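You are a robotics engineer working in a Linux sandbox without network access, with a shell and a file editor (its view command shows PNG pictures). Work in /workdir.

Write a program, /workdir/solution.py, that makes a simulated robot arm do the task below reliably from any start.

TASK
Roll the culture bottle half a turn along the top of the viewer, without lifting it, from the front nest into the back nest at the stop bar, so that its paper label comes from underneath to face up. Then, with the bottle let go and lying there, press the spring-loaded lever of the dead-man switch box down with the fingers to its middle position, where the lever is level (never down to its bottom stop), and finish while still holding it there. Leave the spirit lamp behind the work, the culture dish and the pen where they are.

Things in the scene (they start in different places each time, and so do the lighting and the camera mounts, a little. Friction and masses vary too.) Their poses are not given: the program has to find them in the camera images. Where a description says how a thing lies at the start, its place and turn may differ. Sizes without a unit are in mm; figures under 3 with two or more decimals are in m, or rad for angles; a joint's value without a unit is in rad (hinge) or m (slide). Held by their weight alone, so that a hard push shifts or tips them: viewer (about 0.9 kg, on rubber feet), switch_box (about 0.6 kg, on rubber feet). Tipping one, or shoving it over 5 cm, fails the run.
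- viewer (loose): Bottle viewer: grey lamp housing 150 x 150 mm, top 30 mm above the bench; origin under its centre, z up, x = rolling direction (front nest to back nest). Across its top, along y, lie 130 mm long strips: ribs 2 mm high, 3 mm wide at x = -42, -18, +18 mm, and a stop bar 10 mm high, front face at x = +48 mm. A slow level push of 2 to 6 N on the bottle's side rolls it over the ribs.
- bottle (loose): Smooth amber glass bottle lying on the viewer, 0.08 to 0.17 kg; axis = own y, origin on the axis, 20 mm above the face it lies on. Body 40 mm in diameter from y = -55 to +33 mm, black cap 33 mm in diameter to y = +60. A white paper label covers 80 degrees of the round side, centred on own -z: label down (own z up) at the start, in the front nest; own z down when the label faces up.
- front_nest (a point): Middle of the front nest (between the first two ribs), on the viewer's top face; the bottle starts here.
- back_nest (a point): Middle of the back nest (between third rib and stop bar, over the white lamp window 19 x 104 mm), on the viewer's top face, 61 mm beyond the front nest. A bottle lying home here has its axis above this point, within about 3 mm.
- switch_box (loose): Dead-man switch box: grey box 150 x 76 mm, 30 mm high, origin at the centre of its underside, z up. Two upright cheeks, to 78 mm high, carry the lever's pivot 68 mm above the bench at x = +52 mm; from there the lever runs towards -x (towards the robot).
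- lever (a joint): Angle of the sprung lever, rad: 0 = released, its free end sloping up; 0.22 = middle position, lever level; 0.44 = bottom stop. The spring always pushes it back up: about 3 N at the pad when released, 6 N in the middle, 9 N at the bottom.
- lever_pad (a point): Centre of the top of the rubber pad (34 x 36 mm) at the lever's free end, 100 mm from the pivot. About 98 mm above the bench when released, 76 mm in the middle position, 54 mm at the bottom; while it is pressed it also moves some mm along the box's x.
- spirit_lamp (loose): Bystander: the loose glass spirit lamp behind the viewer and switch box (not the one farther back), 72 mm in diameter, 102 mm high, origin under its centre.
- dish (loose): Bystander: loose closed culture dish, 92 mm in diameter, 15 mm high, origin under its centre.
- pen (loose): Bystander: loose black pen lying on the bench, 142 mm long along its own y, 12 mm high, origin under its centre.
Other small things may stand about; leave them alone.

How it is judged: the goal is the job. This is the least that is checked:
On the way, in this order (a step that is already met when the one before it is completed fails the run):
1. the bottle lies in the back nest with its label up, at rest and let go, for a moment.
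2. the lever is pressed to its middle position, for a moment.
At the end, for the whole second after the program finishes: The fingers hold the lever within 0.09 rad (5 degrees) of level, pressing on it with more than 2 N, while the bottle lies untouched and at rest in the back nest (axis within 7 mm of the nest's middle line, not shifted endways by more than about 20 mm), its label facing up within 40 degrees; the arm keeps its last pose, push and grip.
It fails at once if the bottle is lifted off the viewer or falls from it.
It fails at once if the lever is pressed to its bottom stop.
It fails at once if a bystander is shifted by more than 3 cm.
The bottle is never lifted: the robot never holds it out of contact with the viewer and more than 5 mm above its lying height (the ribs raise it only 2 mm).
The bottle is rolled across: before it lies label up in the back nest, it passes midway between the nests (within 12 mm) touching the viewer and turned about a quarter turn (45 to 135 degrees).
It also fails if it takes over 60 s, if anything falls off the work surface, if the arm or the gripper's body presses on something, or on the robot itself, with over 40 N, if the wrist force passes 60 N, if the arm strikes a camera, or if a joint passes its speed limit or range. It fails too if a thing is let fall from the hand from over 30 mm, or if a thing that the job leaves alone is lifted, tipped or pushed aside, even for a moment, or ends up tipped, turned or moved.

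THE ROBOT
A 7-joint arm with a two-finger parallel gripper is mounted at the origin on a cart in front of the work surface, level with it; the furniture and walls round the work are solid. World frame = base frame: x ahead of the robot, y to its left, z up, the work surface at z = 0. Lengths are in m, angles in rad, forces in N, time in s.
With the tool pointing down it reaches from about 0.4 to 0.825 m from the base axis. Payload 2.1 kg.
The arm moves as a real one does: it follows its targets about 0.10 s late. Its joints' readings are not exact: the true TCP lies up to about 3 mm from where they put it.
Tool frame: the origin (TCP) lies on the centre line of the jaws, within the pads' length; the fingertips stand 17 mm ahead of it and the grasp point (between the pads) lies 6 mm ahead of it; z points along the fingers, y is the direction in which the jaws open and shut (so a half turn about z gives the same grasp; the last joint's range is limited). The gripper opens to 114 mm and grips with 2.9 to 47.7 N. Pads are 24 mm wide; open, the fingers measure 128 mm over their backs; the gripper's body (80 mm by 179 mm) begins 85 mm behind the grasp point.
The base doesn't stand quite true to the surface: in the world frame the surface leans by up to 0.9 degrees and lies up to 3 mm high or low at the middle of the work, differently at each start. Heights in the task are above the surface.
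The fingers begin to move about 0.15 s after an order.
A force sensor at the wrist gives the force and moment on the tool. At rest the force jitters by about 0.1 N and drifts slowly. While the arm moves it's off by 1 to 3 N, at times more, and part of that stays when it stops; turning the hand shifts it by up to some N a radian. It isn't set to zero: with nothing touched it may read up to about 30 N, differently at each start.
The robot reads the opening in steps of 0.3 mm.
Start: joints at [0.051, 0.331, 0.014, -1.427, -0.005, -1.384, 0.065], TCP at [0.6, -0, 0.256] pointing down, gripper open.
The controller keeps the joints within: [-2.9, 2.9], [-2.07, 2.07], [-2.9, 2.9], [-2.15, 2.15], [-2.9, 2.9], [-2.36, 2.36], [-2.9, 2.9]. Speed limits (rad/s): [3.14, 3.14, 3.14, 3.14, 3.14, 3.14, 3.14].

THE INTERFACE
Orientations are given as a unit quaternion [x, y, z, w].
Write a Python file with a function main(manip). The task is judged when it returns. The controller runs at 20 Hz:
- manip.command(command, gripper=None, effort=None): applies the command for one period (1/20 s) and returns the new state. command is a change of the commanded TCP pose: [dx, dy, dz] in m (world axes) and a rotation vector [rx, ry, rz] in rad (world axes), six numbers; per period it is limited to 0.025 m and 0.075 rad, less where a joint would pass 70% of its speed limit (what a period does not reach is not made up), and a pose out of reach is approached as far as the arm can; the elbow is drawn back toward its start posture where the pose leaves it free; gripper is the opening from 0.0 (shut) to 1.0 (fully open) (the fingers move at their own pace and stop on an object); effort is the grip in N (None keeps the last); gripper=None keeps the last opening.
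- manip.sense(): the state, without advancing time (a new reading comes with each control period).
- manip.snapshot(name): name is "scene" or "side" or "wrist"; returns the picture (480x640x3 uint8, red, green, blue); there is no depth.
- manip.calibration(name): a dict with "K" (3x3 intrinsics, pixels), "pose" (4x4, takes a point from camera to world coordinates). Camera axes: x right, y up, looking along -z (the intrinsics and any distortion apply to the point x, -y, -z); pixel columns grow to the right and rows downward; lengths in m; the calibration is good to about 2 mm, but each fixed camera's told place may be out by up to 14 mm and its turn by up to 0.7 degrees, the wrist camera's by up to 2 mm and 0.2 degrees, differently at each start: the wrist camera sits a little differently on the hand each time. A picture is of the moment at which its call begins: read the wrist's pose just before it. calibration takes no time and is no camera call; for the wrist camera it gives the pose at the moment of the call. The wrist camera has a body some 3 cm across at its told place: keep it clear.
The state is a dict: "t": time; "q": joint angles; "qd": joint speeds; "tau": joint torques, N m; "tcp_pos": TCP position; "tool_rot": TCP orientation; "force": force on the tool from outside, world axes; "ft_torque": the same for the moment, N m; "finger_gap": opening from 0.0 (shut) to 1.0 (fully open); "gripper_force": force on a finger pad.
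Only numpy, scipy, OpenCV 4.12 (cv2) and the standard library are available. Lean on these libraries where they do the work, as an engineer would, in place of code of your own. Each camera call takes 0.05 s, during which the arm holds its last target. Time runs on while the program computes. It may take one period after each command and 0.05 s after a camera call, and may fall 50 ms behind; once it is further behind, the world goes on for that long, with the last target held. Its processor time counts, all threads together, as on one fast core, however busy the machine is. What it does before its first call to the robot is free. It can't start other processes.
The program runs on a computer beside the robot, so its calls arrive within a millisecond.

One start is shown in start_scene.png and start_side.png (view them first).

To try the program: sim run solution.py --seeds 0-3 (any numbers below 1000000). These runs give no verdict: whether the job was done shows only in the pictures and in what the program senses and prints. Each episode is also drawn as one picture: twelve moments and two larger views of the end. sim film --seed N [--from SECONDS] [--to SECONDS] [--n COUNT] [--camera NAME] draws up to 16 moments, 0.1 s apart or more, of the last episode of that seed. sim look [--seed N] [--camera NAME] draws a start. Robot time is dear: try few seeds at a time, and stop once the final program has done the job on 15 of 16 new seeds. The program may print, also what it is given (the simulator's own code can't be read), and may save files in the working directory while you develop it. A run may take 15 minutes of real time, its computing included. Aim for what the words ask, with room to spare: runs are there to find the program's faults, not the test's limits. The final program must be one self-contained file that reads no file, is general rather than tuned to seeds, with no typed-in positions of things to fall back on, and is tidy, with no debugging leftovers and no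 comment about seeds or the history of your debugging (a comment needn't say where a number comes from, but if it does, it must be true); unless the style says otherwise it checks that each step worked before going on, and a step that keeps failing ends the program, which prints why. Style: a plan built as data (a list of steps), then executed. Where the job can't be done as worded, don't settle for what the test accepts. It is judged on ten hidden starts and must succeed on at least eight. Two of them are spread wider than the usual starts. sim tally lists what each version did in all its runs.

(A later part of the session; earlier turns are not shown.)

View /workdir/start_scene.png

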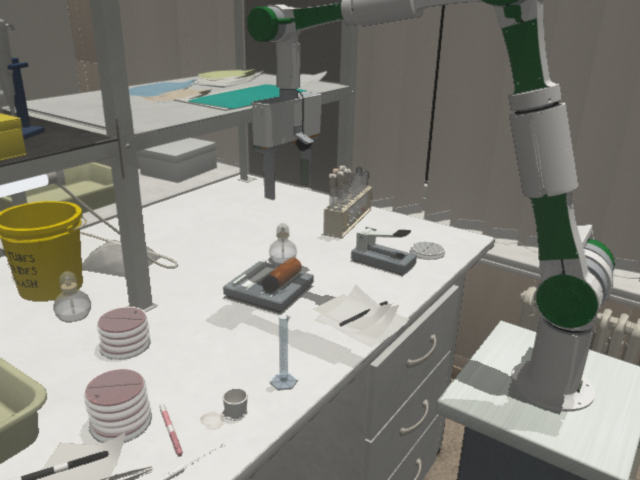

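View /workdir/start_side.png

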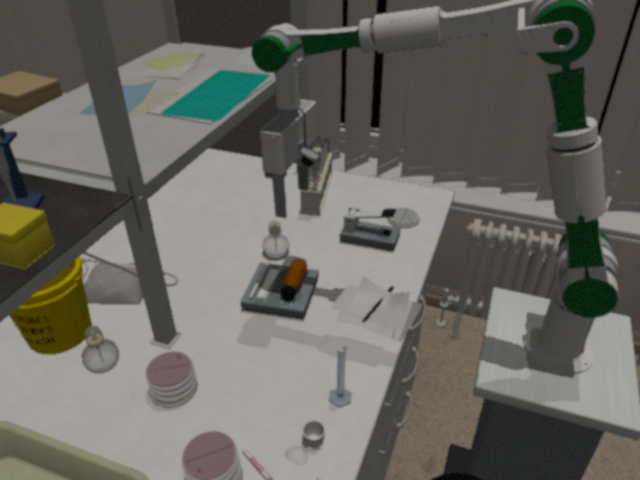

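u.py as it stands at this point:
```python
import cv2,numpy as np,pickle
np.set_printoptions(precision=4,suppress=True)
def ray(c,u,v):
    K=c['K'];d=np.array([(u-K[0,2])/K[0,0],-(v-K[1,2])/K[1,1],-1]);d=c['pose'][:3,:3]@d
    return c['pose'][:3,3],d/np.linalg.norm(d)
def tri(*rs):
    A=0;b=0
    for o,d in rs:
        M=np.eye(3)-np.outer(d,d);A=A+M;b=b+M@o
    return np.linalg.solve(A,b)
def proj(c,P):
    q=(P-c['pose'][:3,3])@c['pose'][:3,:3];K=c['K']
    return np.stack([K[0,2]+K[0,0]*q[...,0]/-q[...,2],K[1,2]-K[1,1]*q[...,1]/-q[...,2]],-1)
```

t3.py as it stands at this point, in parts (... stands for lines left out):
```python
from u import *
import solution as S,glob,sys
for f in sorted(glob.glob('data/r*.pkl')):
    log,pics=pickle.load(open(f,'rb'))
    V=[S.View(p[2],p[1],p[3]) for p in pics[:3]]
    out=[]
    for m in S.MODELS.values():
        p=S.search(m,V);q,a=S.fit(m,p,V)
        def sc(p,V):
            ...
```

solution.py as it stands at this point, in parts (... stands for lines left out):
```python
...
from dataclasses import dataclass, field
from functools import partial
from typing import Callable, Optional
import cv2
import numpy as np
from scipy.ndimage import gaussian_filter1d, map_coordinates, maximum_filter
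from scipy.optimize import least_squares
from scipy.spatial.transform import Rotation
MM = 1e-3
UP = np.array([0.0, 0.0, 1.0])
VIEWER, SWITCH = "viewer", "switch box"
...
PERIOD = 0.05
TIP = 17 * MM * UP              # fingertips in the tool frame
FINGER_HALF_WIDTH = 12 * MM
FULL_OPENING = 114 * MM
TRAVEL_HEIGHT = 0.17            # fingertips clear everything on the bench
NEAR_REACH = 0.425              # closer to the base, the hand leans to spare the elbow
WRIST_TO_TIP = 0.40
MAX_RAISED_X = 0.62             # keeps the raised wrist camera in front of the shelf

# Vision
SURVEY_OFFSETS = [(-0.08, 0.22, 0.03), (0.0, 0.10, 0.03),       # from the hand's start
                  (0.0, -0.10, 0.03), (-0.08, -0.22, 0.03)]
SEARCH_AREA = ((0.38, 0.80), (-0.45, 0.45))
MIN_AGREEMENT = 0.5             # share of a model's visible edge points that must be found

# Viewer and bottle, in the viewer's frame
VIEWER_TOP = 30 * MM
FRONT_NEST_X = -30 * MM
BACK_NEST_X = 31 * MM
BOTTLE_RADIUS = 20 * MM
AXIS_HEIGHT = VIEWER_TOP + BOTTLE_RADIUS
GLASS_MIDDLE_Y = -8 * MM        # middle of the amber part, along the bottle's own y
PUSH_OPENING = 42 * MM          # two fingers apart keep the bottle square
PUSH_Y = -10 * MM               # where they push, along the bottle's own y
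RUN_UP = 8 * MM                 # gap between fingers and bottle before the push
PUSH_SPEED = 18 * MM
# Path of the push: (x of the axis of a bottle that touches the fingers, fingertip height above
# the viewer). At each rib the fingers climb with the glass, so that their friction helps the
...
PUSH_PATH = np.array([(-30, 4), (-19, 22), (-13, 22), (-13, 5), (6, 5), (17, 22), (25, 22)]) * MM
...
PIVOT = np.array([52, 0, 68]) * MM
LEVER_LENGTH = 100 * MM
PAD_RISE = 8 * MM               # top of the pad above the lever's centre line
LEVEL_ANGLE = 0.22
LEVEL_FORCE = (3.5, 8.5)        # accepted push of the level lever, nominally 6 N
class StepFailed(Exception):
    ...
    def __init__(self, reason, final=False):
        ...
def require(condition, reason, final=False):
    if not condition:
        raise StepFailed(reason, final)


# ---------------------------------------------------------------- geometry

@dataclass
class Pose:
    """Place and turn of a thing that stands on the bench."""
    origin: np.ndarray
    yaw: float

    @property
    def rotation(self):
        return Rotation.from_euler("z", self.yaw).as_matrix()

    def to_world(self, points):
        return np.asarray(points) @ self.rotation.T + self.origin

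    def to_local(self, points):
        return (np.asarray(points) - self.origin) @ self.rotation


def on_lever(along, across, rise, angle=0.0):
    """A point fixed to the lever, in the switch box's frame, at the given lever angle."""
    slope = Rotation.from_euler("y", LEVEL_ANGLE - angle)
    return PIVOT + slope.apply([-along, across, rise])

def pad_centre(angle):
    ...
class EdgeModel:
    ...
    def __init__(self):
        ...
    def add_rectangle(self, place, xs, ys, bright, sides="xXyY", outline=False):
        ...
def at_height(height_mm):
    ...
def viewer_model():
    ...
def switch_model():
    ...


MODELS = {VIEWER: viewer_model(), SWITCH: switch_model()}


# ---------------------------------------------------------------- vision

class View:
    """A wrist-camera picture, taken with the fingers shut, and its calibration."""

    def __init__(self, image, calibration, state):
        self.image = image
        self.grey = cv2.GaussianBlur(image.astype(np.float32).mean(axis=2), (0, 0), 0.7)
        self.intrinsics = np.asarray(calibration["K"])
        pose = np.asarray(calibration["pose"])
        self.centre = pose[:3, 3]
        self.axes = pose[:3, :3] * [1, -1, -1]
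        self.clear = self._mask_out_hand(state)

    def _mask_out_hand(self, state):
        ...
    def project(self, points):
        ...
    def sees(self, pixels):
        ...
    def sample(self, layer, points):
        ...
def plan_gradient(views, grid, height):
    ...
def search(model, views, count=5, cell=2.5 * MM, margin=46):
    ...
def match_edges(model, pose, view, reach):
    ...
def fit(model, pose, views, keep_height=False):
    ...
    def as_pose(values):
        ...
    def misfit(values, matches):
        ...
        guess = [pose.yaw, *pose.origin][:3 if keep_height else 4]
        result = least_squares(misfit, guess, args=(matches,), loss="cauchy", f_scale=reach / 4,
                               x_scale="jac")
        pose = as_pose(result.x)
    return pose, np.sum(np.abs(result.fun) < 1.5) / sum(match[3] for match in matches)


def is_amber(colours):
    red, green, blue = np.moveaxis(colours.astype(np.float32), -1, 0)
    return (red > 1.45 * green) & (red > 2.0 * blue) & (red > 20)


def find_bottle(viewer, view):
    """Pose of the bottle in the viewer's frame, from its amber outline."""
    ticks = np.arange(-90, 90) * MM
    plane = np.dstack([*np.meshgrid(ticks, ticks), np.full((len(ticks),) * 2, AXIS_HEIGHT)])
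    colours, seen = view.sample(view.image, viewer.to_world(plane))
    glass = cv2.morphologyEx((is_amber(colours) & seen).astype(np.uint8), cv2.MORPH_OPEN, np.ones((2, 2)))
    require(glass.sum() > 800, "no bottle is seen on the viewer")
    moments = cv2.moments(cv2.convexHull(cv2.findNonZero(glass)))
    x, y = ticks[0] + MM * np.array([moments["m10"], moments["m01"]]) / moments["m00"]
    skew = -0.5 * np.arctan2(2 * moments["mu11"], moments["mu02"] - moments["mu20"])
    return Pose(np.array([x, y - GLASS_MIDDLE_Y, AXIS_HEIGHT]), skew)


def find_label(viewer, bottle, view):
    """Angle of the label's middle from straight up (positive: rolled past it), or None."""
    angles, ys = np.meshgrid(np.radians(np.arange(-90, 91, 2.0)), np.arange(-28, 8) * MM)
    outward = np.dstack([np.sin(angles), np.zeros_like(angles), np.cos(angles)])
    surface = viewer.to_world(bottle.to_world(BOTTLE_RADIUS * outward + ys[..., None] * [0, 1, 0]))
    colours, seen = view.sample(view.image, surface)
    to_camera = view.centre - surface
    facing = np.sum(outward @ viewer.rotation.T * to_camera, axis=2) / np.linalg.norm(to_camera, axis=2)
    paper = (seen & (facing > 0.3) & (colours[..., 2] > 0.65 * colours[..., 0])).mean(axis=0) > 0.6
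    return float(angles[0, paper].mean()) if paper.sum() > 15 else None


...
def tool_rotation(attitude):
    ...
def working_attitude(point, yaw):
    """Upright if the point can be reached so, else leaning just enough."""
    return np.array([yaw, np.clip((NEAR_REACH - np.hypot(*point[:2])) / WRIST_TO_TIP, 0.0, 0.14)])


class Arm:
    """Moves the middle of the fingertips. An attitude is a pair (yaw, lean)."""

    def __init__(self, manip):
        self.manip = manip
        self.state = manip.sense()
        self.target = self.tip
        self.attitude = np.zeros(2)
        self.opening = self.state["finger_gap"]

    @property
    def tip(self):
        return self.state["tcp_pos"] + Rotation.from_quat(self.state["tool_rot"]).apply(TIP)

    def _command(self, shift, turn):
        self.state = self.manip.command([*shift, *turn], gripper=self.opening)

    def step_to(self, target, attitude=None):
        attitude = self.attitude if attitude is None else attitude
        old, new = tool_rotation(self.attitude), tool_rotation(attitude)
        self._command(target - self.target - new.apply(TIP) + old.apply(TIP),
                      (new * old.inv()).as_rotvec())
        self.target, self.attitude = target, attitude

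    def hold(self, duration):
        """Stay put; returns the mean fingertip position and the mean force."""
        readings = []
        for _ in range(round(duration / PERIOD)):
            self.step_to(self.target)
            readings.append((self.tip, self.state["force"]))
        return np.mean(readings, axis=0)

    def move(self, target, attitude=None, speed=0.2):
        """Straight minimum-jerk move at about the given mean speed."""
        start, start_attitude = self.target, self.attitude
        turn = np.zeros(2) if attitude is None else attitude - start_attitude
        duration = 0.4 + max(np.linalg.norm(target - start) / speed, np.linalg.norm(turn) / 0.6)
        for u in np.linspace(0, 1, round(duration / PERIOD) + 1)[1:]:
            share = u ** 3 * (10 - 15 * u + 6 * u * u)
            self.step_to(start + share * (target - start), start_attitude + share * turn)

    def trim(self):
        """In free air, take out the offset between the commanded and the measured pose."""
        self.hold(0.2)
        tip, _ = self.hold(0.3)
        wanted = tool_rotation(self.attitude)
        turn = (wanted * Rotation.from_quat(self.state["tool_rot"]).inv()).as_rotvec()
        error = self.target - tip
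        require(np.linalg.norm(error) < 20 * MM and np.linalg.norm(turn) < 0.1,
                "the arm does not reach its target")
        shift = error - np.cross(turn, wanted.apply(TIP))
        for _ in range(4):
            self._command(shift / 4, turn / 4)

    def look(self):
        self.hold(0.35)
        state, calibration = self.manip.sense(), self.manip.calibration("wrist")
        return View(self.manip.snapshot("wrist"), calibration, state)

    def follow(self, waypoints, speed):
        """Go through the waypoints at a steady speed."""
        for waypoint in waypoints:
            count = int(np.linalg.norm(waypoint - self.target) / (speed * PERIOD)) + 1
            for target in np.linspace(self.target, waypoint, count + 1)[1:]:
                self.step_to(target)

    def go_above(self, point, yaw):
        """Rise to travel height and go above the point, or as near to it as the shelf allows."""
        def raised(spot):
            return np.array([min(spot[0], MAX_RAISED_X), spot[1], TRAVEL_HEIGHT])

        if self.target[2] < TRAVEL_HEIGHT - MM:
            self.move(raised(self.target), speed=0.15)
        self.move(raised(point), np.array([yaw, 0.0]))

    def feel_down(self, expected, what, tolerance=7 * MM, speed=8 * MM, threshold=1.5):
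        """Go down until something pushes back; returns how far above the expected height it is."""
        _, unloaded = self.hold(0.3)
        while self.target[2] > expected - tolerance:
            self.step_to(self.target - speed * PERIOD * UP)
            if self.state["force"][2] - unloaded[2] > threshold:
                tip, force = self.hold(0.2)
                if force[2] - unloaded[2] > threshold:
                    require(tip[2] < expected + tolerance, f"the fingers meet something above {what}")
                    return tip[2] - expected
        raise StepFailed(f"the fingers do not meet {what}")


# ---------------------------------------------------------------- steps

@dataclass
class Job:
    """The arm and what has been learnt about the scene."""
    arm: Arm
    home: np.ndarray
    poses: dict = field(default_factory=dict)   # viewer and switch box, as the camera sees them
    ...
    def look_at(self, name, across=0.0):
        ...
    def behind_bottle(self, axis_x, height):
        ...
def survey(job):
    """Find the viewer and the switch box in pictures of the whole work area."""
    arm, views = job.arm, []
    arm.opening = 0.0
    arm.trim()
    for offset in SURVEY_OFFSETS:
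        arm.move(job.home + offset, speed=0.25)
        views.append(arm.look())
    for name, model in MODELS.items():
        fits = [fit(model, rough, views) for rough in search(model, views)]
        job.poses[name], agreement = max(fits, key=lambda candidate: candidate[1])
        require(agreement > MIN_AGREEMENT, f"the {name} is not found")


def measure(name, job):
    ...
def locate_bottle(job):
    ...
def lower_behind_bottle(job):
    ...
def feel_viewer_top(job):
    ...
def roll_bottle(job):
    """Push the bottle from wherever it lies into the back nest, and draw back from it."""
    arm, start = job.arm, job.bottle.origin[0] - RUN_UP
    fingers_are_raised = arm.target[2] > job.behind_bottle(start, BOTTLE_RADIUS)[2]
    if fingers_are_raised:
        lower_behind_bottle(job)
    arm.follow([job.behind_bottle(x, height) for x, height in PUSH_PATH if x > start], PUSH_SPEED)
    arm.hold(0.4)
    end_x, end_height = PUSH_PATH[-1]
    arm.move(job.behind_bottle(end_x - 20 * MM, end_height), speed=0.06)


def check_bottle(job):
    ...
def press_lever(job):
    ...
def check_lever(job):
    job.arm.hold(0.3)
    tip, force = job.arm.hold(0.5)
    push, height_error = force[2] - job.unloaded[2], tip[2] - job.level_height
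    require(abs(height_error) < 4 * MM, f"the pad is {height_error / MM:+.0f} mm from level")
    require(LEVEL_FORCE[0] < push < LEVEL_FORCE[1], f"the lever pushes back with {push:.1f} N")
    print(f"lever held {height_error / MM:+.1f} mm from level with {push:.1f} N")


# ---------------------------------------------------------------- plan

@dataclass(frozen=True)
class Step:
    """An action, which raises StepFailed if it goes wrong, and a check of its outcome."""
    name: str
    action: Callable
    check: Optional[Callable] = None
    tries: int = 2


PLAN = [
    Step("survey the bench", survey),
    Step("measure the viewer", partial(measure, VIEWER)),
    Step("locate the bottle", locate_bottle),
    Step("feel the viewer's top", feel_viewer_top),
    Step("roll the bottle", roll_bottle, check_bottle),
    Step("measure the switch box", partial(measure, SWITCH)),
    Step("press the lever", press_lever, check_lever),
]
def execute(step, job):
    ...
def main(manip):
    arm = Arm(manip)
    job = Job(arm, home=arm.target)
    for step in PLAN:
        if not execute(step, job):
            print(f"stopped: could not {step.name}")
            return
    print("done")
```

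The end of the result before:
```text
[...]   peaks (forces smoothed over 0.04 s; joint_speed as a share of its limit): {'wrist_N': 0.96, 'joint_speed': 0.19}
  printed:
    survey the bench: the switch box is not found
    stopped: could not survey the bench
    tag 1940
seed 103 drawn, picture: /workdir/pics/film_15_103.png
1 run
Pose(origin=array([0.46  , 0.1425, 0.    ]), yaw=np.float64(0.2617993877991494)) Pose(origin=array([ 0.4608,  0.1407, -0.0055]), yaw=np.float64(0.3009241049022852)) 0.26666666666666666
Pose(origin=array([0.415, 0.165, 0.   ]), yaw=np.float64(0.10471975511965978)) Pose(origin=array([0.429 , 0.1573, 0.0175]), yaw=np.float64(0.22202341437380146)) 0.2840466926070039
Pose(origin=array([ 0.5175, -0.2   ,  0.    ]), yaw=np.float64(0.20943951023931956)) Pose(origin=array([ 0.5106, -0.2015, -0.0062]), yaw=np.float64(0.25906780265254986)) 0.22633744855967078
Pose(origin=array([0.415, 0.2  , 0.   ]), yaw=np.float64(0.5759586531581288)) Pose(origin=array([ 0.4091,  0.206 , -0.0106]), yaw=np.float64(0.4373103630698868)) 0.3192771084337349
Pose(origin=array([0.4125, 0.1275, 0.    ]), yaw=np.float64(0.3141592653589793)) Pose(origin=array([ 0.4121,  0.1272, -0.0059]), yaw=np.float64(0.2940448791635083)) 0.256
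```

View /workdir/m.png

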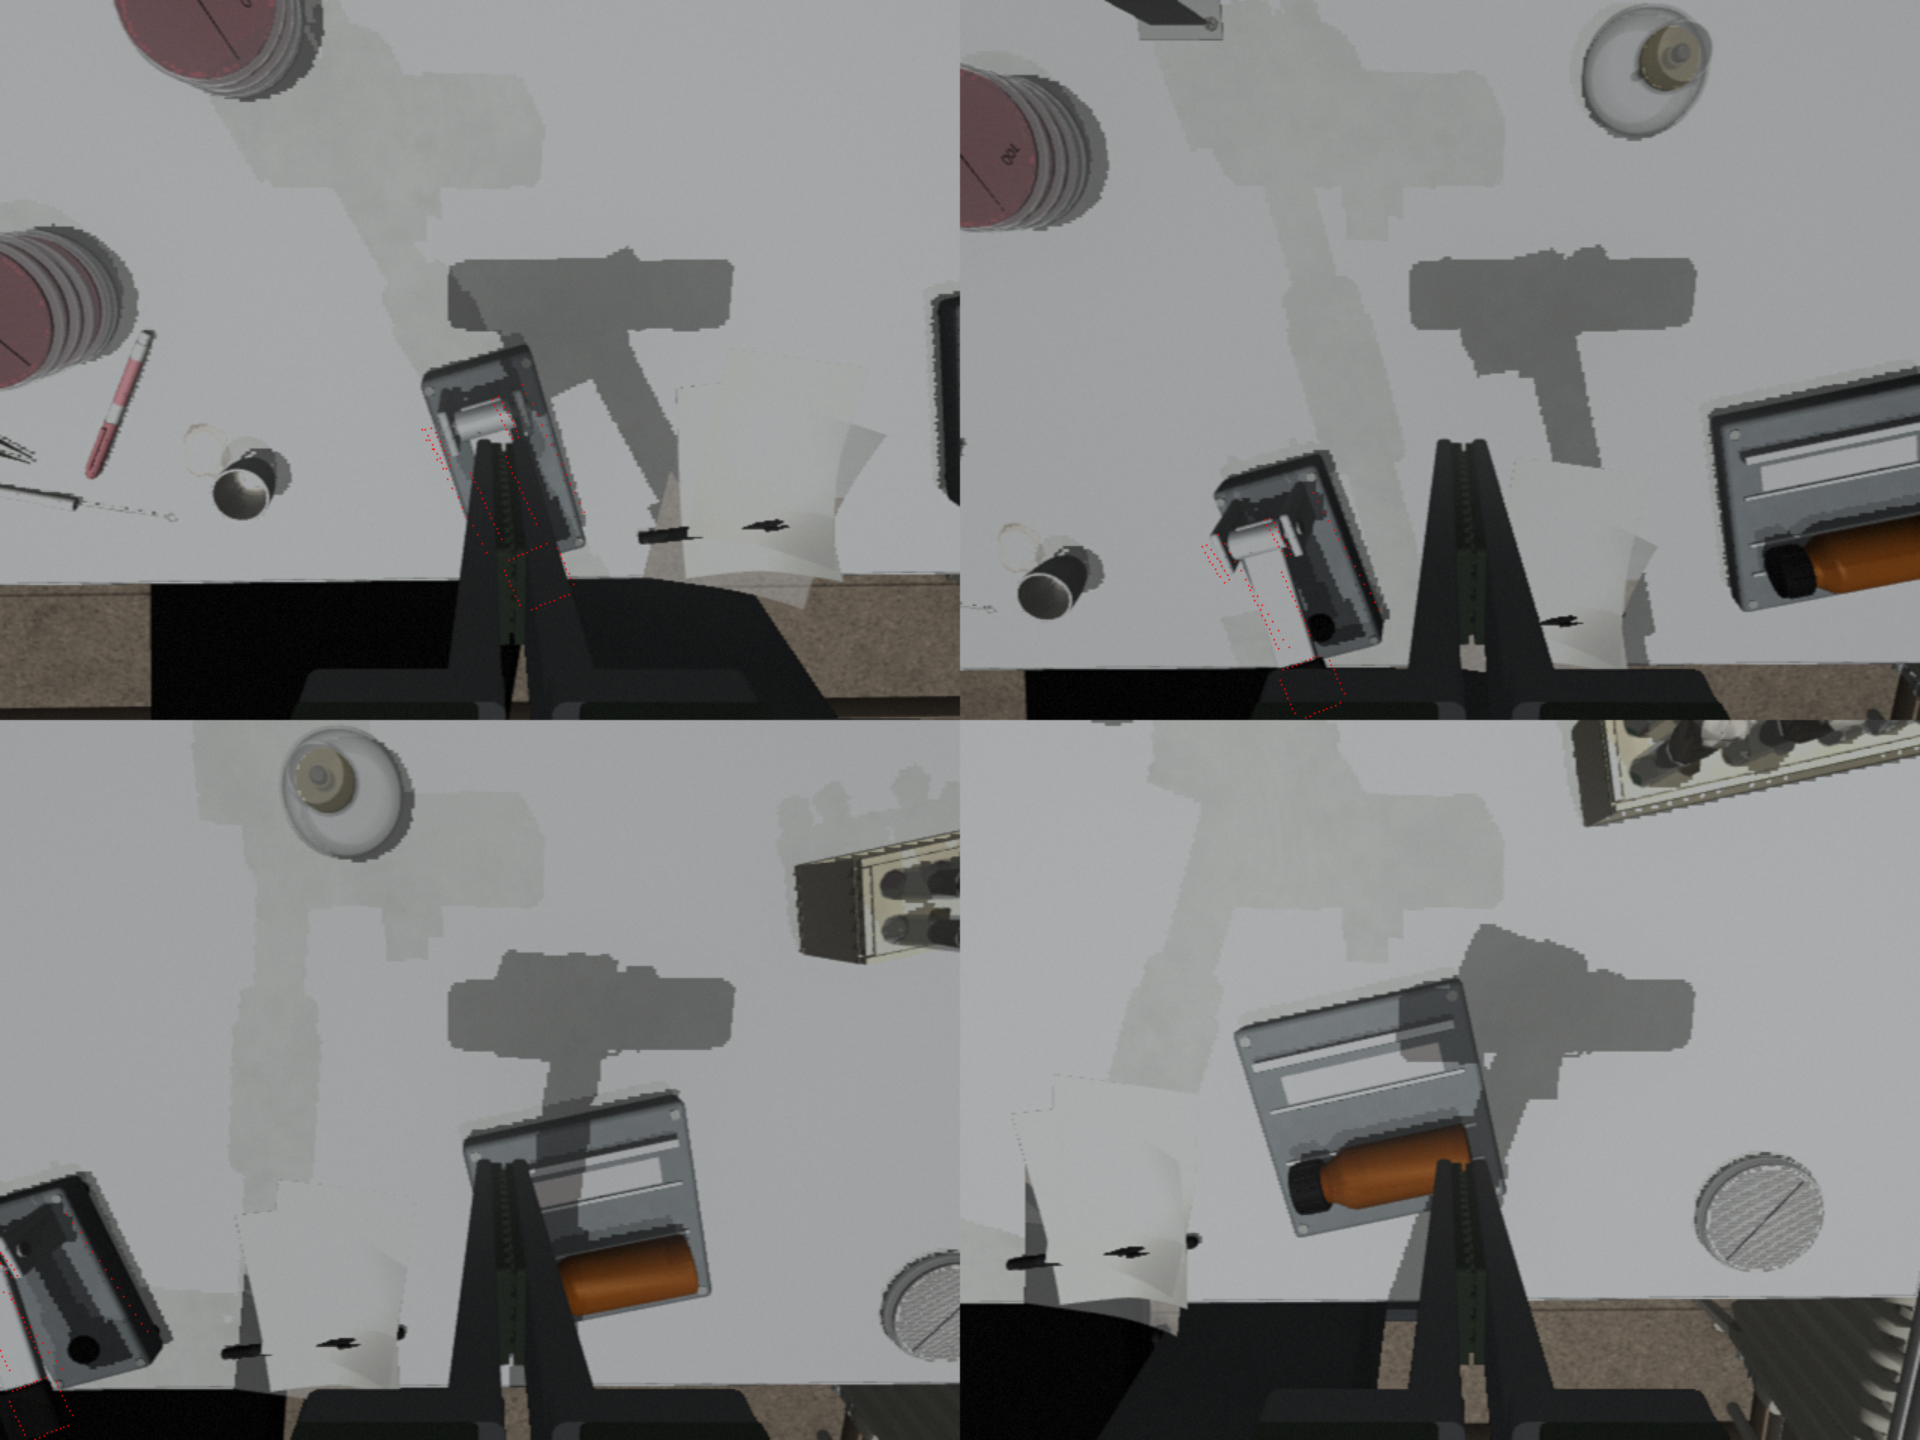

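```bash
cd /workdir; python3 - <<'E'
import re
s=open('solution.py').read()
def rep(a,b):
    global s
    assert s.count(a)==1,a
    s=s.replace(a,b)
a=s.index("SURVEY_OFFSETS =");b=s.index("MIN_AGREEMENT")
s=s[:a]+'''SURVEY_OFFSETS = [(0.0, 0.13, 0.03), (-0.19, 0.22, 0.03), (-0.16, 0.0, 0.03),
                  (-0.19, -0.22, 0.03), (0.0, -0.13, 0.03)]     # from the hand's start
RESURVEY_SHIFT = np.array([-0.02, -0.06, 0.0])                  # a second survey looks afresh
SEARCH_AREA = ((0.30, 0.80), (-0.48, 0.48))
'''+s[b:]
rep('''    poses: dict''','''    survey_views: list = field(default_factory=list)
    poses: dict''')
rep('''    arm, views = job.arm, []
''','''    arm, views = job.arm, job.survey_views
    centre = job.home + RESURVEY_SHIFT if views else job.home
''')
rep("arm.move(job.home + offset, speed=0.25)","arm.move(centre + offset, speed=0.25)")
rep('''
    def to_local(self, points):
        return (np.asarray(points) - self.origin) @ self.rotation
''','')
rep('"""Place and turn of a thing that stands on the bench."""','"""Place of a thing and its turn about the vertical."""')
open('solution.py','w').write(s)
from u import *
import glob
X=[];Y=[]
for f in ['4180','5129','1733']:
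    for c,st in pickle.load(open(f'data/r{f}.pkl','rb'))[0]:
        p=st['tcp_pos'];r=np.hypot(*p[:2]);X.append([r*r,r,p[2]**2,p[2],1]);Y.append(np.cos(st['q'][3]))
w=np.linalg.lstsq(np.array(X),Y,rcond=None)[0];print(np.std(np.array(X)@w-Y))
for z in(.052,.093,.187,.286): print(z,[(r,round(float(np.arccos(w@[r*r,r,z*z,z,1])),2)) for r in(.33,.35,.37,.39,.41,.43)])
E
cat solution.py wrap.txt > dev.py; sim run dev.py --seeds 103
for s in $(seq 300 323); do sim look --seed $s --camera wrist; done | awk '{print $2}' > l.txt; python3 -c "
import cv2,numpy as np
a=[cv2.resize(cv2.imread(f.strip()),(320,240),interpolation=cv2.INTER_AREA) for f in open('l.txt')]
cv2.imwrite('m2.png',np.vstack([np.hstack(a[i:i+6]) for i in range(0,24,6)]))"
```

View /workdir/m2.png

```text
0.009468877688413724
0.052 [(0.33, 2.39), (0.35, 2.33), (0.37, 2.27), (0.39, 2.22), (0.41, 2.16), (0.43, 2.11)]
0.093 [(0.33, 2.34), (0.35, 2.28), (0.37, 2.23), (0.39, 2.17), (0.41, 2.12), (0.43, 2.07)]
0.187 [(0.33, 2.2), (0.35, 2.15), (0.37, 2.1), (0.39, 2.05), (0.41, 2.0), (0.43, 1.95)]
0.286 [(0.33, 2.02), (0.35, 1.98), (0.37, 1.93), (0.39, 1.88), (0.41, 1.84), (0.43, 1.79)]
seed 103: ran (41.14 s, 1.19 s of it while the program computed)
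  peaks (forces smoothed over 0.04 s; joint_speed as a share of its limit): {'wrist_N': 6.89, 'joint_speed': 0.24}
  printed:
    viewer at [ 0.469 -0.172 -0.004], turned +13 degrees, 99% of its edges found
    bottle -0.7 mm from the nest's middle, -2.4 mm endways, label -1 degrees from upright
    switch box at [ 0.415  0.205 -0.004], turned +17 degrees, 88% of its edges found
    lever held +0.6 mm from level with 6.5 N
    done
    tag 1940
seed 103 drawn, picture: /workdir/pics/film_16_103.png
1 run
```

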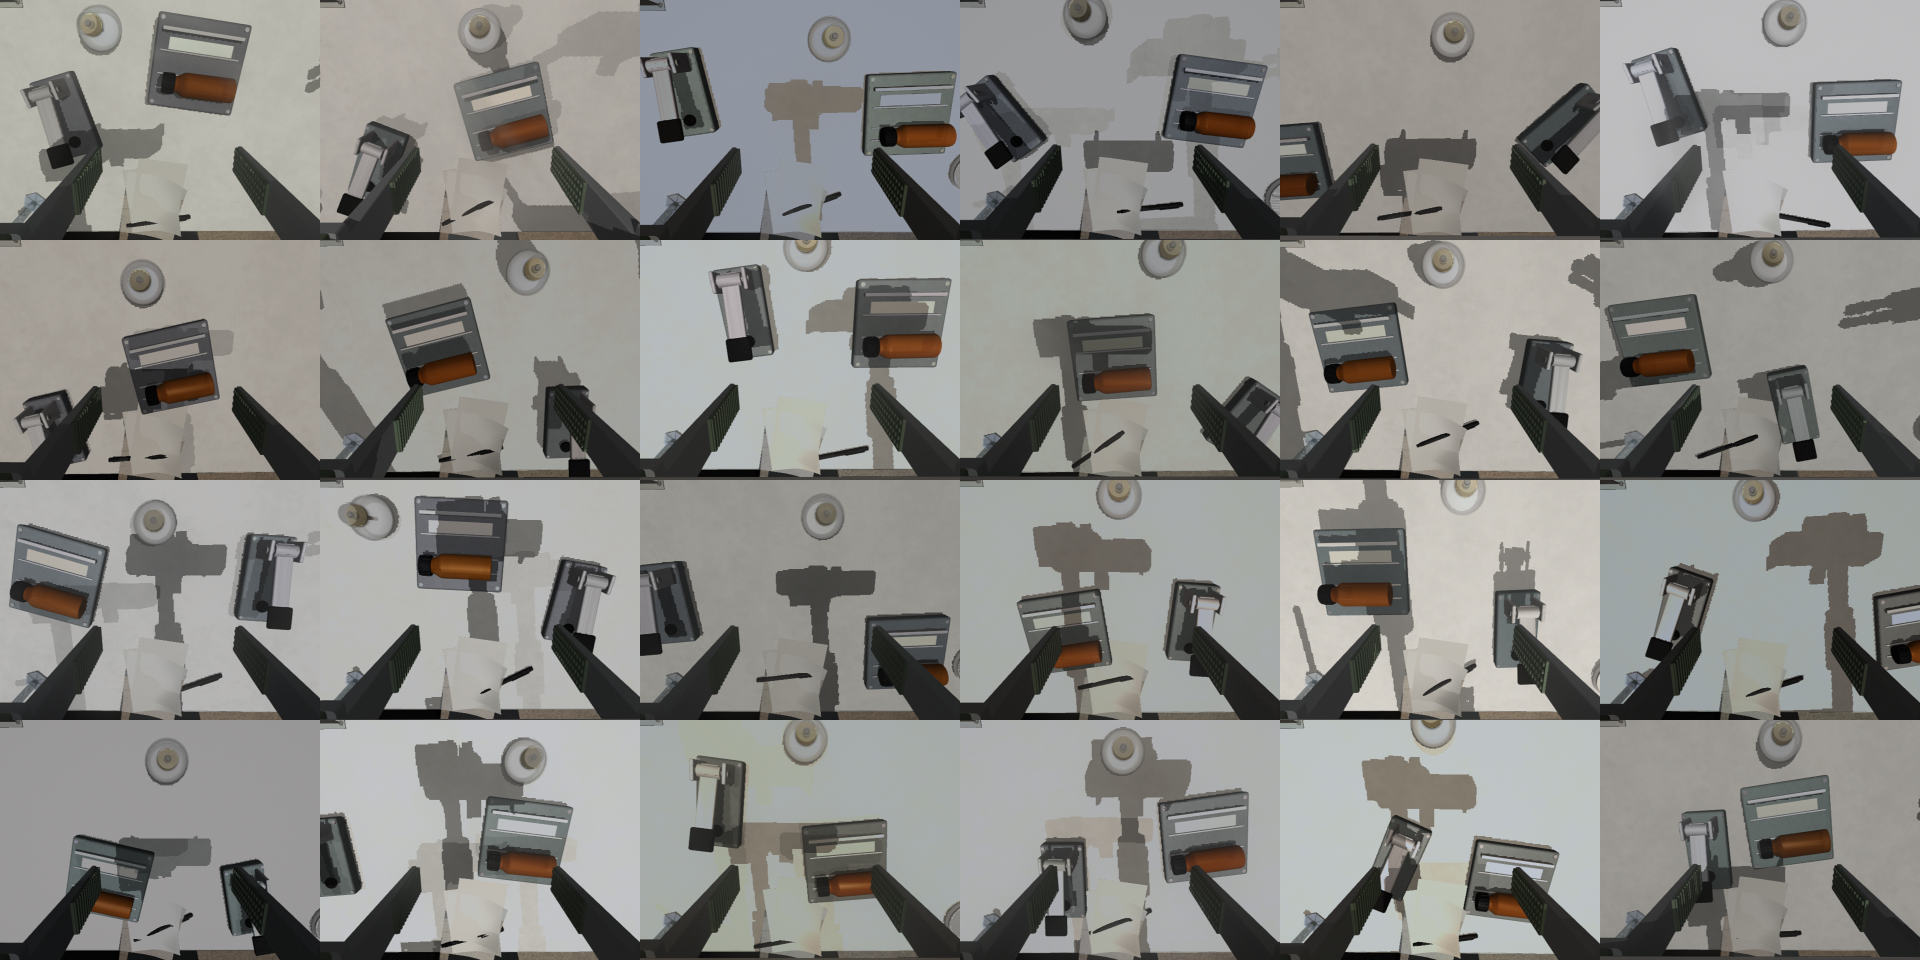

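```bash
cd /workdir; python3 - <<'E'
s=open('solution.py').read()
def rep(a,b):
    global s
    assert s.count(a)==1,a
    s=s.replace(a,b)
rep("MAX_RAISED_X = 0.62             # keeps the raised wrist camera in front of the shelf","TRAVEL_X = (0.37, 0.62)         # within the elbow's reach, the camera in front of the shelf")
rep("min(spot[0], MAX_RAISED_X)","np.clip(spot[0], *TRAVEL_X)")
rep("as near to it as the shelf allows","as near to it as there is room")
open('solution.py','w').write(s)
E
sim run solution.py --seeds 300,301,303,306,307,309,313,318
```

```text
seed 300: ran (39.58 s, 1.12 s of it while the program computed)
  peaks (forces smoothed over 0.04 s; joint_speed as a share of its limit): {'wrist_N': 6.76, 'joint_speed': 0.24}
  printed:
    viewer at [ 0.671 -0.054  0.   ], turned -8 degrees, 100% of its edges found
    bottle -0.3 mm from the nest's middle, +5.9 mm endways, label -5 degrees from upright
    switch box at [0.582 0.175 0.002], turned +16 degrees, 89% of its edges found
    lever held +0.5 mm from level with 6.4 N
    done
seed 301: ran (39.81 s, 1.16 s of it while the program computed)
  peaks (forces smoothed over 0.04 s; joint_speed as a share of its limit): {'wrist_N': 6.36, 'joint_speed': 0.42}
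  printed:
    viewer at [ 0.587 -0.035 -0.003], turned +15 degrees, 92% of its edges found
    bottle +2.7 mm from the nest's middle, -6.2 mm endways, label -4 degrees from upright
    switch box at [ 0.489  0.21  -0.002], turned -22 degrees, 93% of its edges found
    lever held +0.3 mm from level with 5.8 N
    done
seed 303: ran (40.26 s, 1.11 s of it while the program computed)
  peaks (forces smoothed over 0.04 s; joint_speed as a share of its limit): {'wrist_N': 6.62, 'joint_speed': 0.25}
  printed:
    viewer at [ 0.607 -0.156 -0.002], turned -7 degrees, 94% of its edges found
    bottle -0.5 mm from the nest's middle, -5.1 mm endways, label -2 degrees from upright
    switch box at [ 0.575  0.226 -0.002], turned +35 degrees, 98% of its edges found
    lever held +0.5 mm from level with 5.9 N
    done
seed 306: ran (39.61 s, 1.16 s of it while the program computed)
  peaks (forces smoothed over 0.04 s; joint_speed as a share of its limit): {'wrist_N': 6.52, 'joint_speed': 0.24}
  printed:
    viewer at [ 0.561 -0.014  0.002], turned +13 degrees, 96% of its edges found
    bottle +0.5 mm from the nest's middle, -7.7 mm endways, label -3 degrees from upright
    switch box at [0.433 0.211 0.007], turned +14 degrees, 90% of its edges found
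    lever held +0.3 mm from level with 6.1 N
    done
seed 307: ran (40.39 s, 1.14 s of it while the program computed)
  peaks (forces smoothed over 0.04 s; joint_speed as a share of its limit): {'wrist_N': 7.24, 'joint_speed': 0.24}
  printed:
    viewer at [0.595 0.081 0.   ], turned +14 degrees, 99% of its edges found
    bottle +0.5 mm from the nest's middle, -1.6 mm endways, label +2 degrees from upright
    switch box at [ 0.443 -0.161  0.   ], turned +2 degrees, 92% of its edges found
    lever held +0.0 mm from level with 6.0 N
    done
seed 309: ran (40.33 s, 1.23 s of it while the program computed)
  peaks (forces smoothed over 0.04 s; joint_speed as a share of its limit): {'wrist_N': 6.93, 'joint_speed': 0.24}
  printed:
    viewer at [ 0.577  0.022 -0.001], turned +4 degrees, 96% of its edges found
    bottle -0.0 mm from the nest's middle, -4.9 mm endways, label +3 degrees from upright
    switch box at [ 0.455 -0.233 -0.004], turned -33 degrees, 92% of its edges found
    lever held +0.2 mm from level with 6.1 N
    done
seed 313: ran (40.6 s, 1.15 s of it while the program computed)
  peaks (forces smoothed over 0.04 s; joint_speed as a share of its limit): {'wrist_N': 7.15, 'joint_speed': 0.24}
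  printed:
    viewer at [ 0.67   0.042 -0.001], turned -3 degrees, 94% of its edges found
    bottle -0.5 mm from the nest's middle, +2.2 mm endways, label -5 degrees from upright
    switch box at [ 0.566 -0.161 -0.001], turned -10 degrees, 91% of its edges found
    lever held +0.7 mm from level with 6.5 N
    done
seed 318: ran (41.51 s, 1.16 s of it while the program computed)
  peaks (forces smoothed over 0.04 s; joint_speed as a share of its limit): {'wrist_N': 6.94, 'joint_speed': 0.36}
  printed:
    viewer at [ 0.495  0.108 -0.003], turned -13 degrees, 100% of its edges found
    bottle -0.5 mm from the nest's middle, -1.8 mm endways, label -3 degrees from upright
    switch box at [ 0.452 -0.163 -0.001], turned +12 degrees, 92% of its edges found
    lever held +0.4 mm from level with 6.5 N
    done
seed 300 drawn, picture: /workdir/pics/film_24_300.png
seed 301 drawn, picture: /workdir/pics/film_24_301.png
seed 303 drawn, picture: /workdir/pics/film_24_303.png
seed 306 drawn, picture: /workdir/pics/film_24_306.png
seed 307 drawn, picture: /workdir/pics/film_24_307.png
seed 309 drawn, picture: /workdir/pics/film_24_309.png
seed 313 drawn, picture: /workdir/pics/film_24_313.png
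seed 318 drawn, picture: /workdir/pics/film_24_318.png
8 run
```

```bash
cd /workdir; cat > ends.py <<'E'
import cv2,numpy as np,sys
a=[cv2.resize(cv2.imread(f)[675:],(960,360),interpolation=cv2.INTER_AREA) for f in sys.argv[1:]]
cv2.imwrite('m.png',np.vstack([np.hstack(a[i:i+2]) for i in range(0,len(a),2)]))
E
python3 ends.py pics/film_24_*.png
cat solution.py wrap.txt | sed 's/    for step in PLAN:/    for step in PLAN[:5]:/' > dev.py; sim run dev.py --seeds 301
python3 - <<'E'
from u import *
import solution as S,glob,os
f=max(glob.glob('data/r*.pkl'),key=os.path.getmtime)
log,pics=pickle.load(open(f,'rb'))
o=[]
for i in(7,8):
    im=pics[i][2][30:290,180:460];o.append(np.hstack([im[...,::-1],np.dstack([S.is_amber(im)*255]*3).astype('u1')]))
cv2.imwrite('m2.png',cv2.resize(np.vstack(o),None,fx=2,fy=2))
print(pics[8][2][80:160:4,265])
E
```

View /workdir/m.png

View /workdir/m2.png

```text
seed 301: ran (29.17 s, 1.07 s of it while the program computed)
  peaks (forces smoothed over 0.04 s; joint_speed as a share of its limit): {'wrist_N': 5.91, 'joint_speed': 0.25}
  printed:
    viewer at [ 0.587 -0.035 -0.003], turned +15 degrees, 92% of its edges found
    bottle +2.7 mm from the nest's middle, -6.2 mm endways, label -4 degrees from upright
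    done
    tag 1255
seed 301 drawn, picture: /workdir/pics/film_25_301.png
1 run
[[147 145 142]
 [135 131 130]
 [ 46  46  46]
 [ 42  39  39]
 [ 45  41  40]
 [ 48  46  43]
 [ 52  50  47]
 [ 56  53  51]
 [ 61  58  55]
 [ 62  57  56]
 [ 61  57  54]
 [ 55  51  49]
 [ 56  52  51]
 [ 55  54  53]
 [ 54  52  50]
 [ 54  53  49]
 [ 71  71  69]
 [ 76  75  73]
 [ 70  71  69]
 [ 73  71  70]]
```

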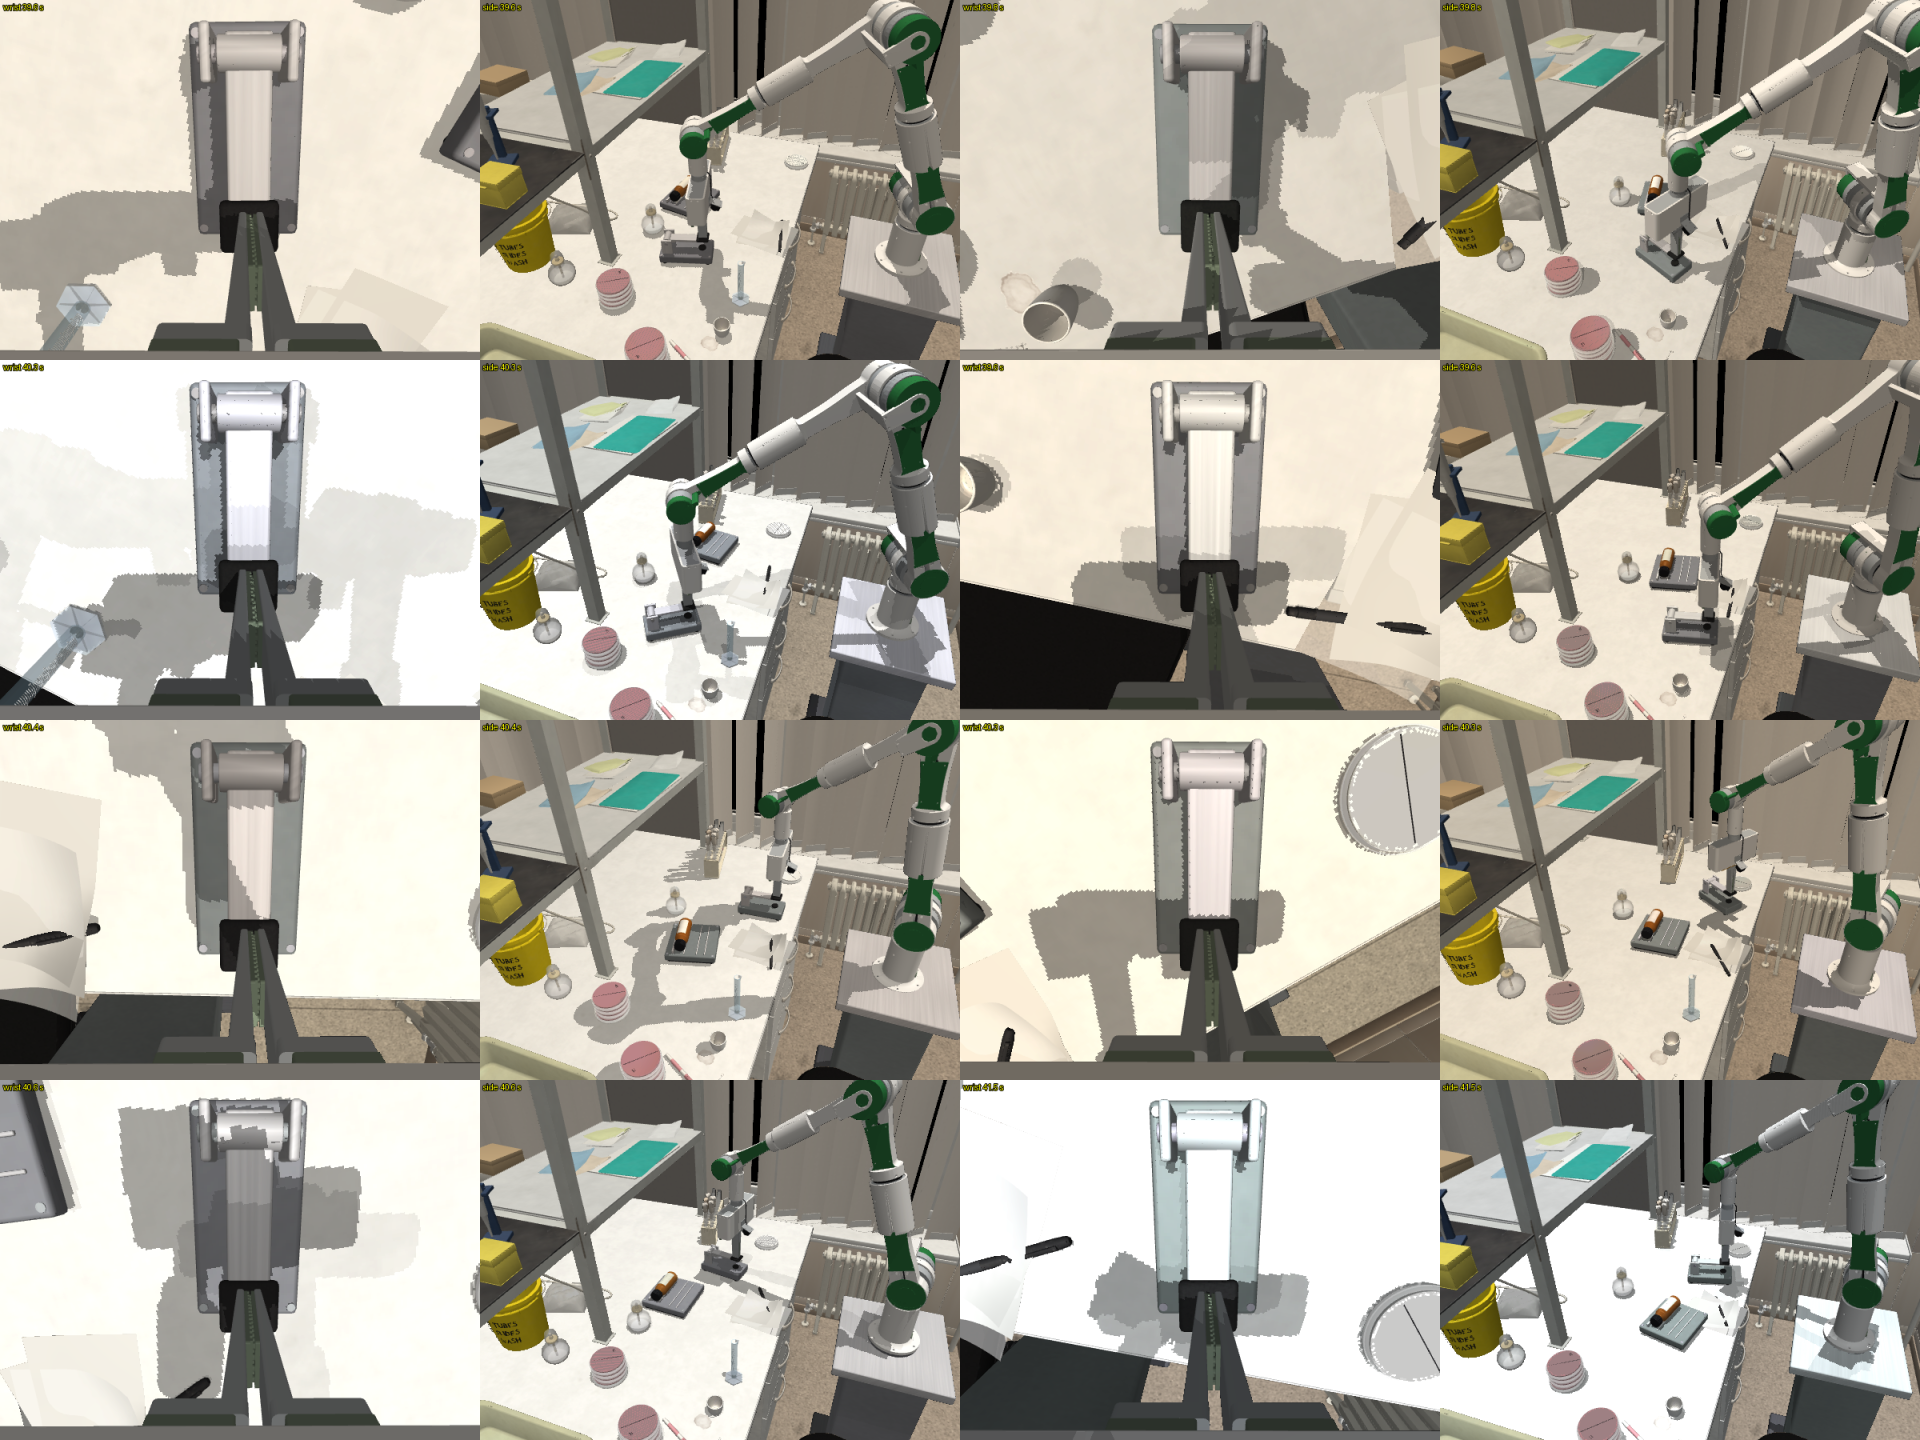

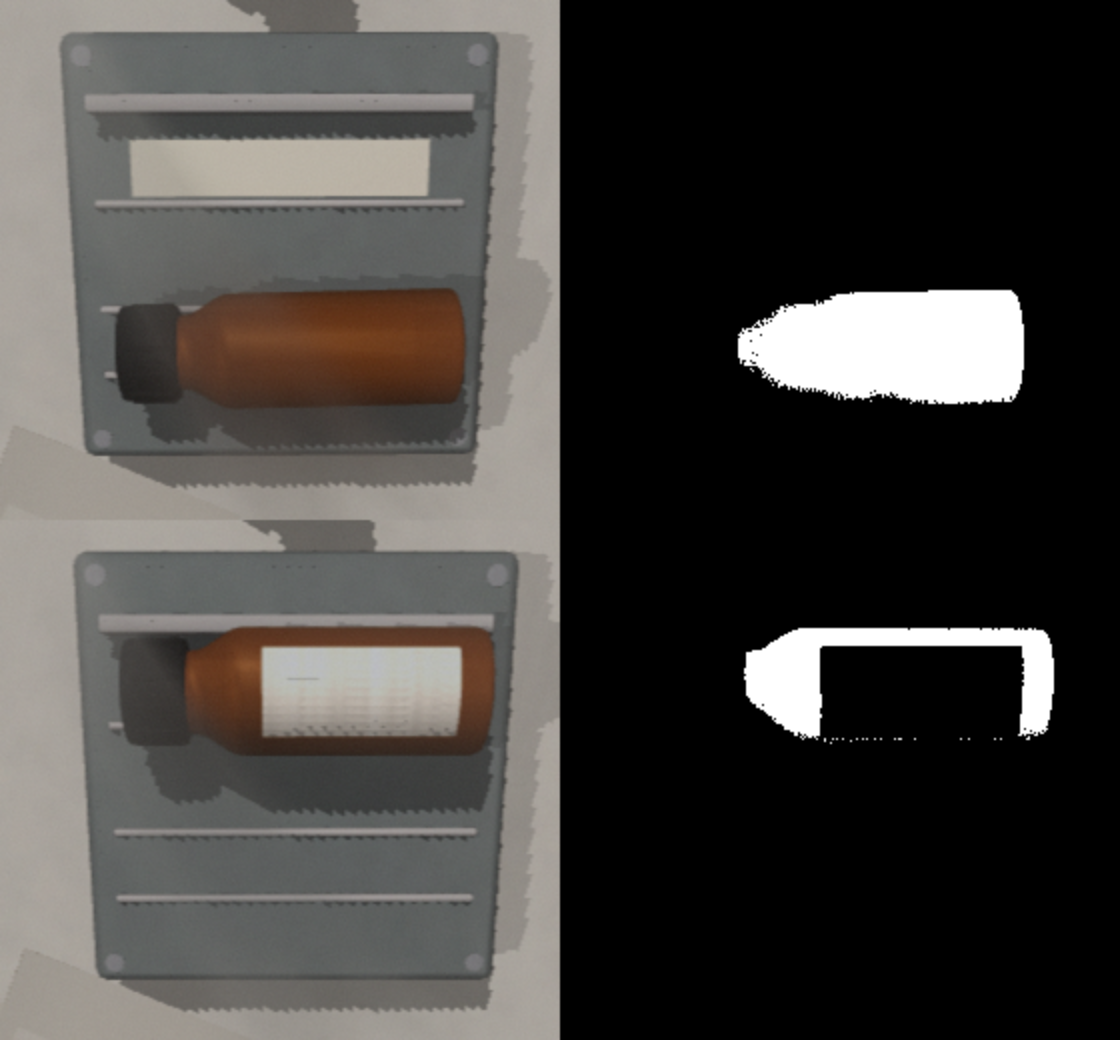

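```bash
cd /workdir; cp solution.py old.py; python3 - <<'E'
s=open('solution.py').read()
def rep(a,b):
    global s
    assert s.count(a)==1,a
    s=s.replace(a,b)
a=s.index("def is_amber");b=s.index("    moments = cv2.moments")
s=s[:a]+'''def redness(image):
    """High on amber glass and near zero on grey or white, in light and in shadow."""
    red, green, _ = cv2.split(cv2.GaussianBlur(image.astype(np.float32), (0, 0), 0.7))
    return (red - green) / (red + 10)


def glass_threshold(viewer, view):
    """Redness that parts the glass from the viewer in this picture, whatever its tint or haze."""
    values, seen = view.sample(view.redness, viewer.to_world(BOTTLE_PLANE))
    grey, amber = np.percentile(values[seen], [50, 98])
    require(amber - grey > 0.1, "no bottle is seen on the viewer")
    return grey + 0.35 * (amber - grey)


def find_bottle(viewer, view):
    """Pose of the bottle in the viewer's frame, from its amber outline."""
    values, seen = view.sample(view.redness, viewer.to_world(BOTTLE_PLANE))
    glass = (seen & (values > glass_threshold(viewer, view))).astype(np.uint8)
    outlines, _ = cv2.findContours(glass, cv2.RETR_EXTERNAL, cv2.CHAIN_APPROX_SIMPLE)
'''+s[b:]
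rep("moments = cv2.moments(cv2.convexHull(cv2.findNonZero(glass)))",'''moments = cv2.moments(max(map(cv2.convexHull, outlines), key=cv2.contourArea))
    require(2500 < moments["m00"] < 5000, "the amber patch on the viewer is not the bottle's size")''')
rep("x, y = ticks[0] + MM","x, y = BOTTLE_PLANE[0, 0, :2] + MM")
rep("    colours, seen = view.sample(view.image, surface)","    values, seen = view.sample(view.redness, surface)")
rep("(colours[..., 2] > 0.65 * colours[..., 0])","(values < glass_threshold(viewer, view))")
rep("        self.image = image\n","        self.redness = redness(image)\n")
a=s.index("def redness");b=s.index("def glass_threshold")
red=s[a:b];s=s[:a]+s[b:]
rep("class View:",red+"class View:")
rep("GLASS_MIDDLE_Y = -8","""BOTTLE_PLANE = np.dstack([*np.meshgrid(np.arange(-75, 75), np.arange(-90, 90)),
                          np.full((180, 150), AXIS_HEIGHT / MM)]) * MM   # 1 mm grid at the axis
GLASS_MIDDLE_Y = -8""")
open('solution.py','w').write(s)
E
cat > t5.py <<'E'
from u import *
import solution as S,glob
for f in sorted(glob.glob('data/r*.pkl')):
    log,pics=pickle.load(open(f,'rb'))
    n=5 if f[6:-4] in('1940','1255') else 3
    V=[S.View(p[2],p[1],p[3]) for p in pics[:n+2]];m=S.MODELS[S.VIEWER]
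    q=S.fit(m,S.search(m,V[:n])[0],V[:n])[0];q=S.fit(m,q,V[n:])[0]
    for name,g in[('raw',lambda i:i),('haze',lambda i:i*.55+65),('warm',lambda i:i*[1.1,.97,.8]),('dark',lambda i:i*.4)]:
        o=[]
        for k in(n+2,n+3):
            p=pics[k];v=S.View(np.clip(g(p[2]),0,255).astype('u1'),p[1],p[3]);b=S.find_bottle(q,v);l=S.find_label(q,b,v)
            o.append(f'{b.origin[:2]*1000} skew {np.degrees(b.yaw):.1f} label {l if l is None else round(np.degrees(l))}')
        print(f,name,*o,sep=' | ')
E
python3 t5.py
```

```text
data/r1255.pkl | raw | [-30.6358  -7.2296] skew 0.8 label None | [29.5761 -6.88  ] skew -0.2 label -1
data/r1255.pkl | haze | [-30.306   -7.5131] skew 0.7 label None | [29.6823 -7.2369] skew -0.4 label -2
data/r1255.pkl | warm | [-30.6318  -7.2348] skew 0.8 label None | [29.5856 -6.9173] skew -0.3 label -1
data/r1255.pkl | dark | [-30.6262  -7.2482] skew 0.8 label None | [29.5862 -6.9576] skew -0.2 label -1
data/r1733.pkl | raw | [-30.3135   0.6092] skew 0.4 label None | [29.9594  0.6636] skew 0.1 label -5
data/r1733.pkl | haze | [-30.5664   0.6557] skew 0.1 label None | [29.9927  0.4277] skew -0.0 label -5
data/r1733.pkl | warm | [-30.5657   0.7799] skew 0.1 label None | [29.9748  0.6136] skew 0.0 label -5
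data/r1733.pkl | dark | [-30.5657   0.7799] skew 0.1 label None | [29.9789  0.6199] skew 0.0 label -5
data/r1940.pkl | raw | [-32.0026  -3.8665] skew -0.4 label None | [29.4585 -3.7934] skew 0.0 label -1
data/r1940.pkl | haze | [-31.9764  -4.0394] skew -0.4 label None | [29.4351 -3.872 ] skew 0.1 label -1
data/r1940.pkl | warm | [-32.0076  -3.8961] skew -0.4 label None | [29.4585 -3.7934] skew 0.0 label -1
data/r1940.pkl | dark | [-32.0152  -3.8844] skew -0.4 label None | [29.4585 -3.7934] skew 0.0 label -1
data/r195.pkl | raw | [-31.6117  -7.8792] skew -0.8 label None | [29.5809 -8.017 ] skew -0.1 label 1
data/r195.pkl | haze | [-31.6262  -8.1237] skew -1.0 label None | [29.588  -8.4818] skew -0.2 label 2
data/r195.pkl | warm | [-31.597   -7.9391] skew -0.9 label None | [29.5776 -8.044 ] skew -0.1 label 2
data/r195.pkl | dark | [-31.5838  -7.9778] skew -0.9 label None | [29.5615 -8.0982] skew -0.0 label 2
data/r4180.pkl | raw | [-30.6153   1.4266] skew 0.7 label None | [30.517   1.4755] skew 0.0 label -1
data/r4180.pkl | haze | [-30.6385   1.1523] skew 0.8 label None | [30.5115  1.3425] skew 0.0 label -1
data/r4180.pkl | warm | [-30.5964   1.2189] skew 0.6 label None | [30.517   1.4755] skew 0.0 label -1
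data/r4180.pkl | dark | [-30.5964   1.2189] skew 0.6 label None | [30.517   1.4619] skew 0.0 label -1
data/r5129.pkl | raw | [-31.1804   0.7463] skew 0.1 label None | [29.0582  0.9305] skew -0.1 label 0
data/r5129.pkl | haze | [-31.6001   0.6724] skew -0.0 label None | [29.4026  0.7139] skew 0.2 label 0
data/r5129.pkl | warm | [-31.1876   0.7229] skew 0.1 label None | [29.0582  0.932 ] skew -0.1 label 0
data/r5129.pkl | dark | [-31.2301   0.6943] skew 0.2 label None | [29.0416  0.8877] skew -0.1 label 0
```

```bash
cd /workdir; cat solution.py - > dev.py <<'E'

_follow, _check, _n = Arm.follow, check_lever, [0, 0]
def _short(self, w, speed):
    _n[0] += 1
    _follow(self, w[:4] if _n[0] == 1 else w, speed)
    if _n[0] == 1: self.move(self.target + 0.05 * UP)
Arm.follow = _short
def _once(job):
    _n[1] += 1
    require(_n[1] > 1, "injected"); _check(job)
PLAN[-1] = Step("press the lever", press_lever, _once)
E
sed -i 's/    arm.move(job.behind_bottle(end_x - 20 \* MM, end_height), speed=0.06)/    _n[0] > 1 and arm.move(job.behind_bottle(end_x - 20 * MM, end_height), speed=0.06)/' dev.py
sim run dev.py --seeds 301
```

```text
seed 301: ran (53.26 s, 1.16 s of it while the program computed)
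  peaks (forces smoothed over 0.04 s; joint_speed as a share of its limit): {'wrist_N': 6.39, 'joint_speed': 0.42}
  printed:
    viewer at [ 0.587 -0.035 -0.003], turned +15 degrees, 92% of its edges found
    roll the bottle: the bottle lies -32 mm from the back nest
    bottle -1.4 mm from the nest's middle, -7.2 mm endways, label -0 degrees from upright
    switch box at [ 0.489  0.21  -0.001], turned -22 degrees, 92% of its edges found
    press the lever: injected
    lever held +0.1 mm from level with 5.9 N
    done
seed 301 drawn, picture: /workdir/pics/film_26_301.png
1 run
```

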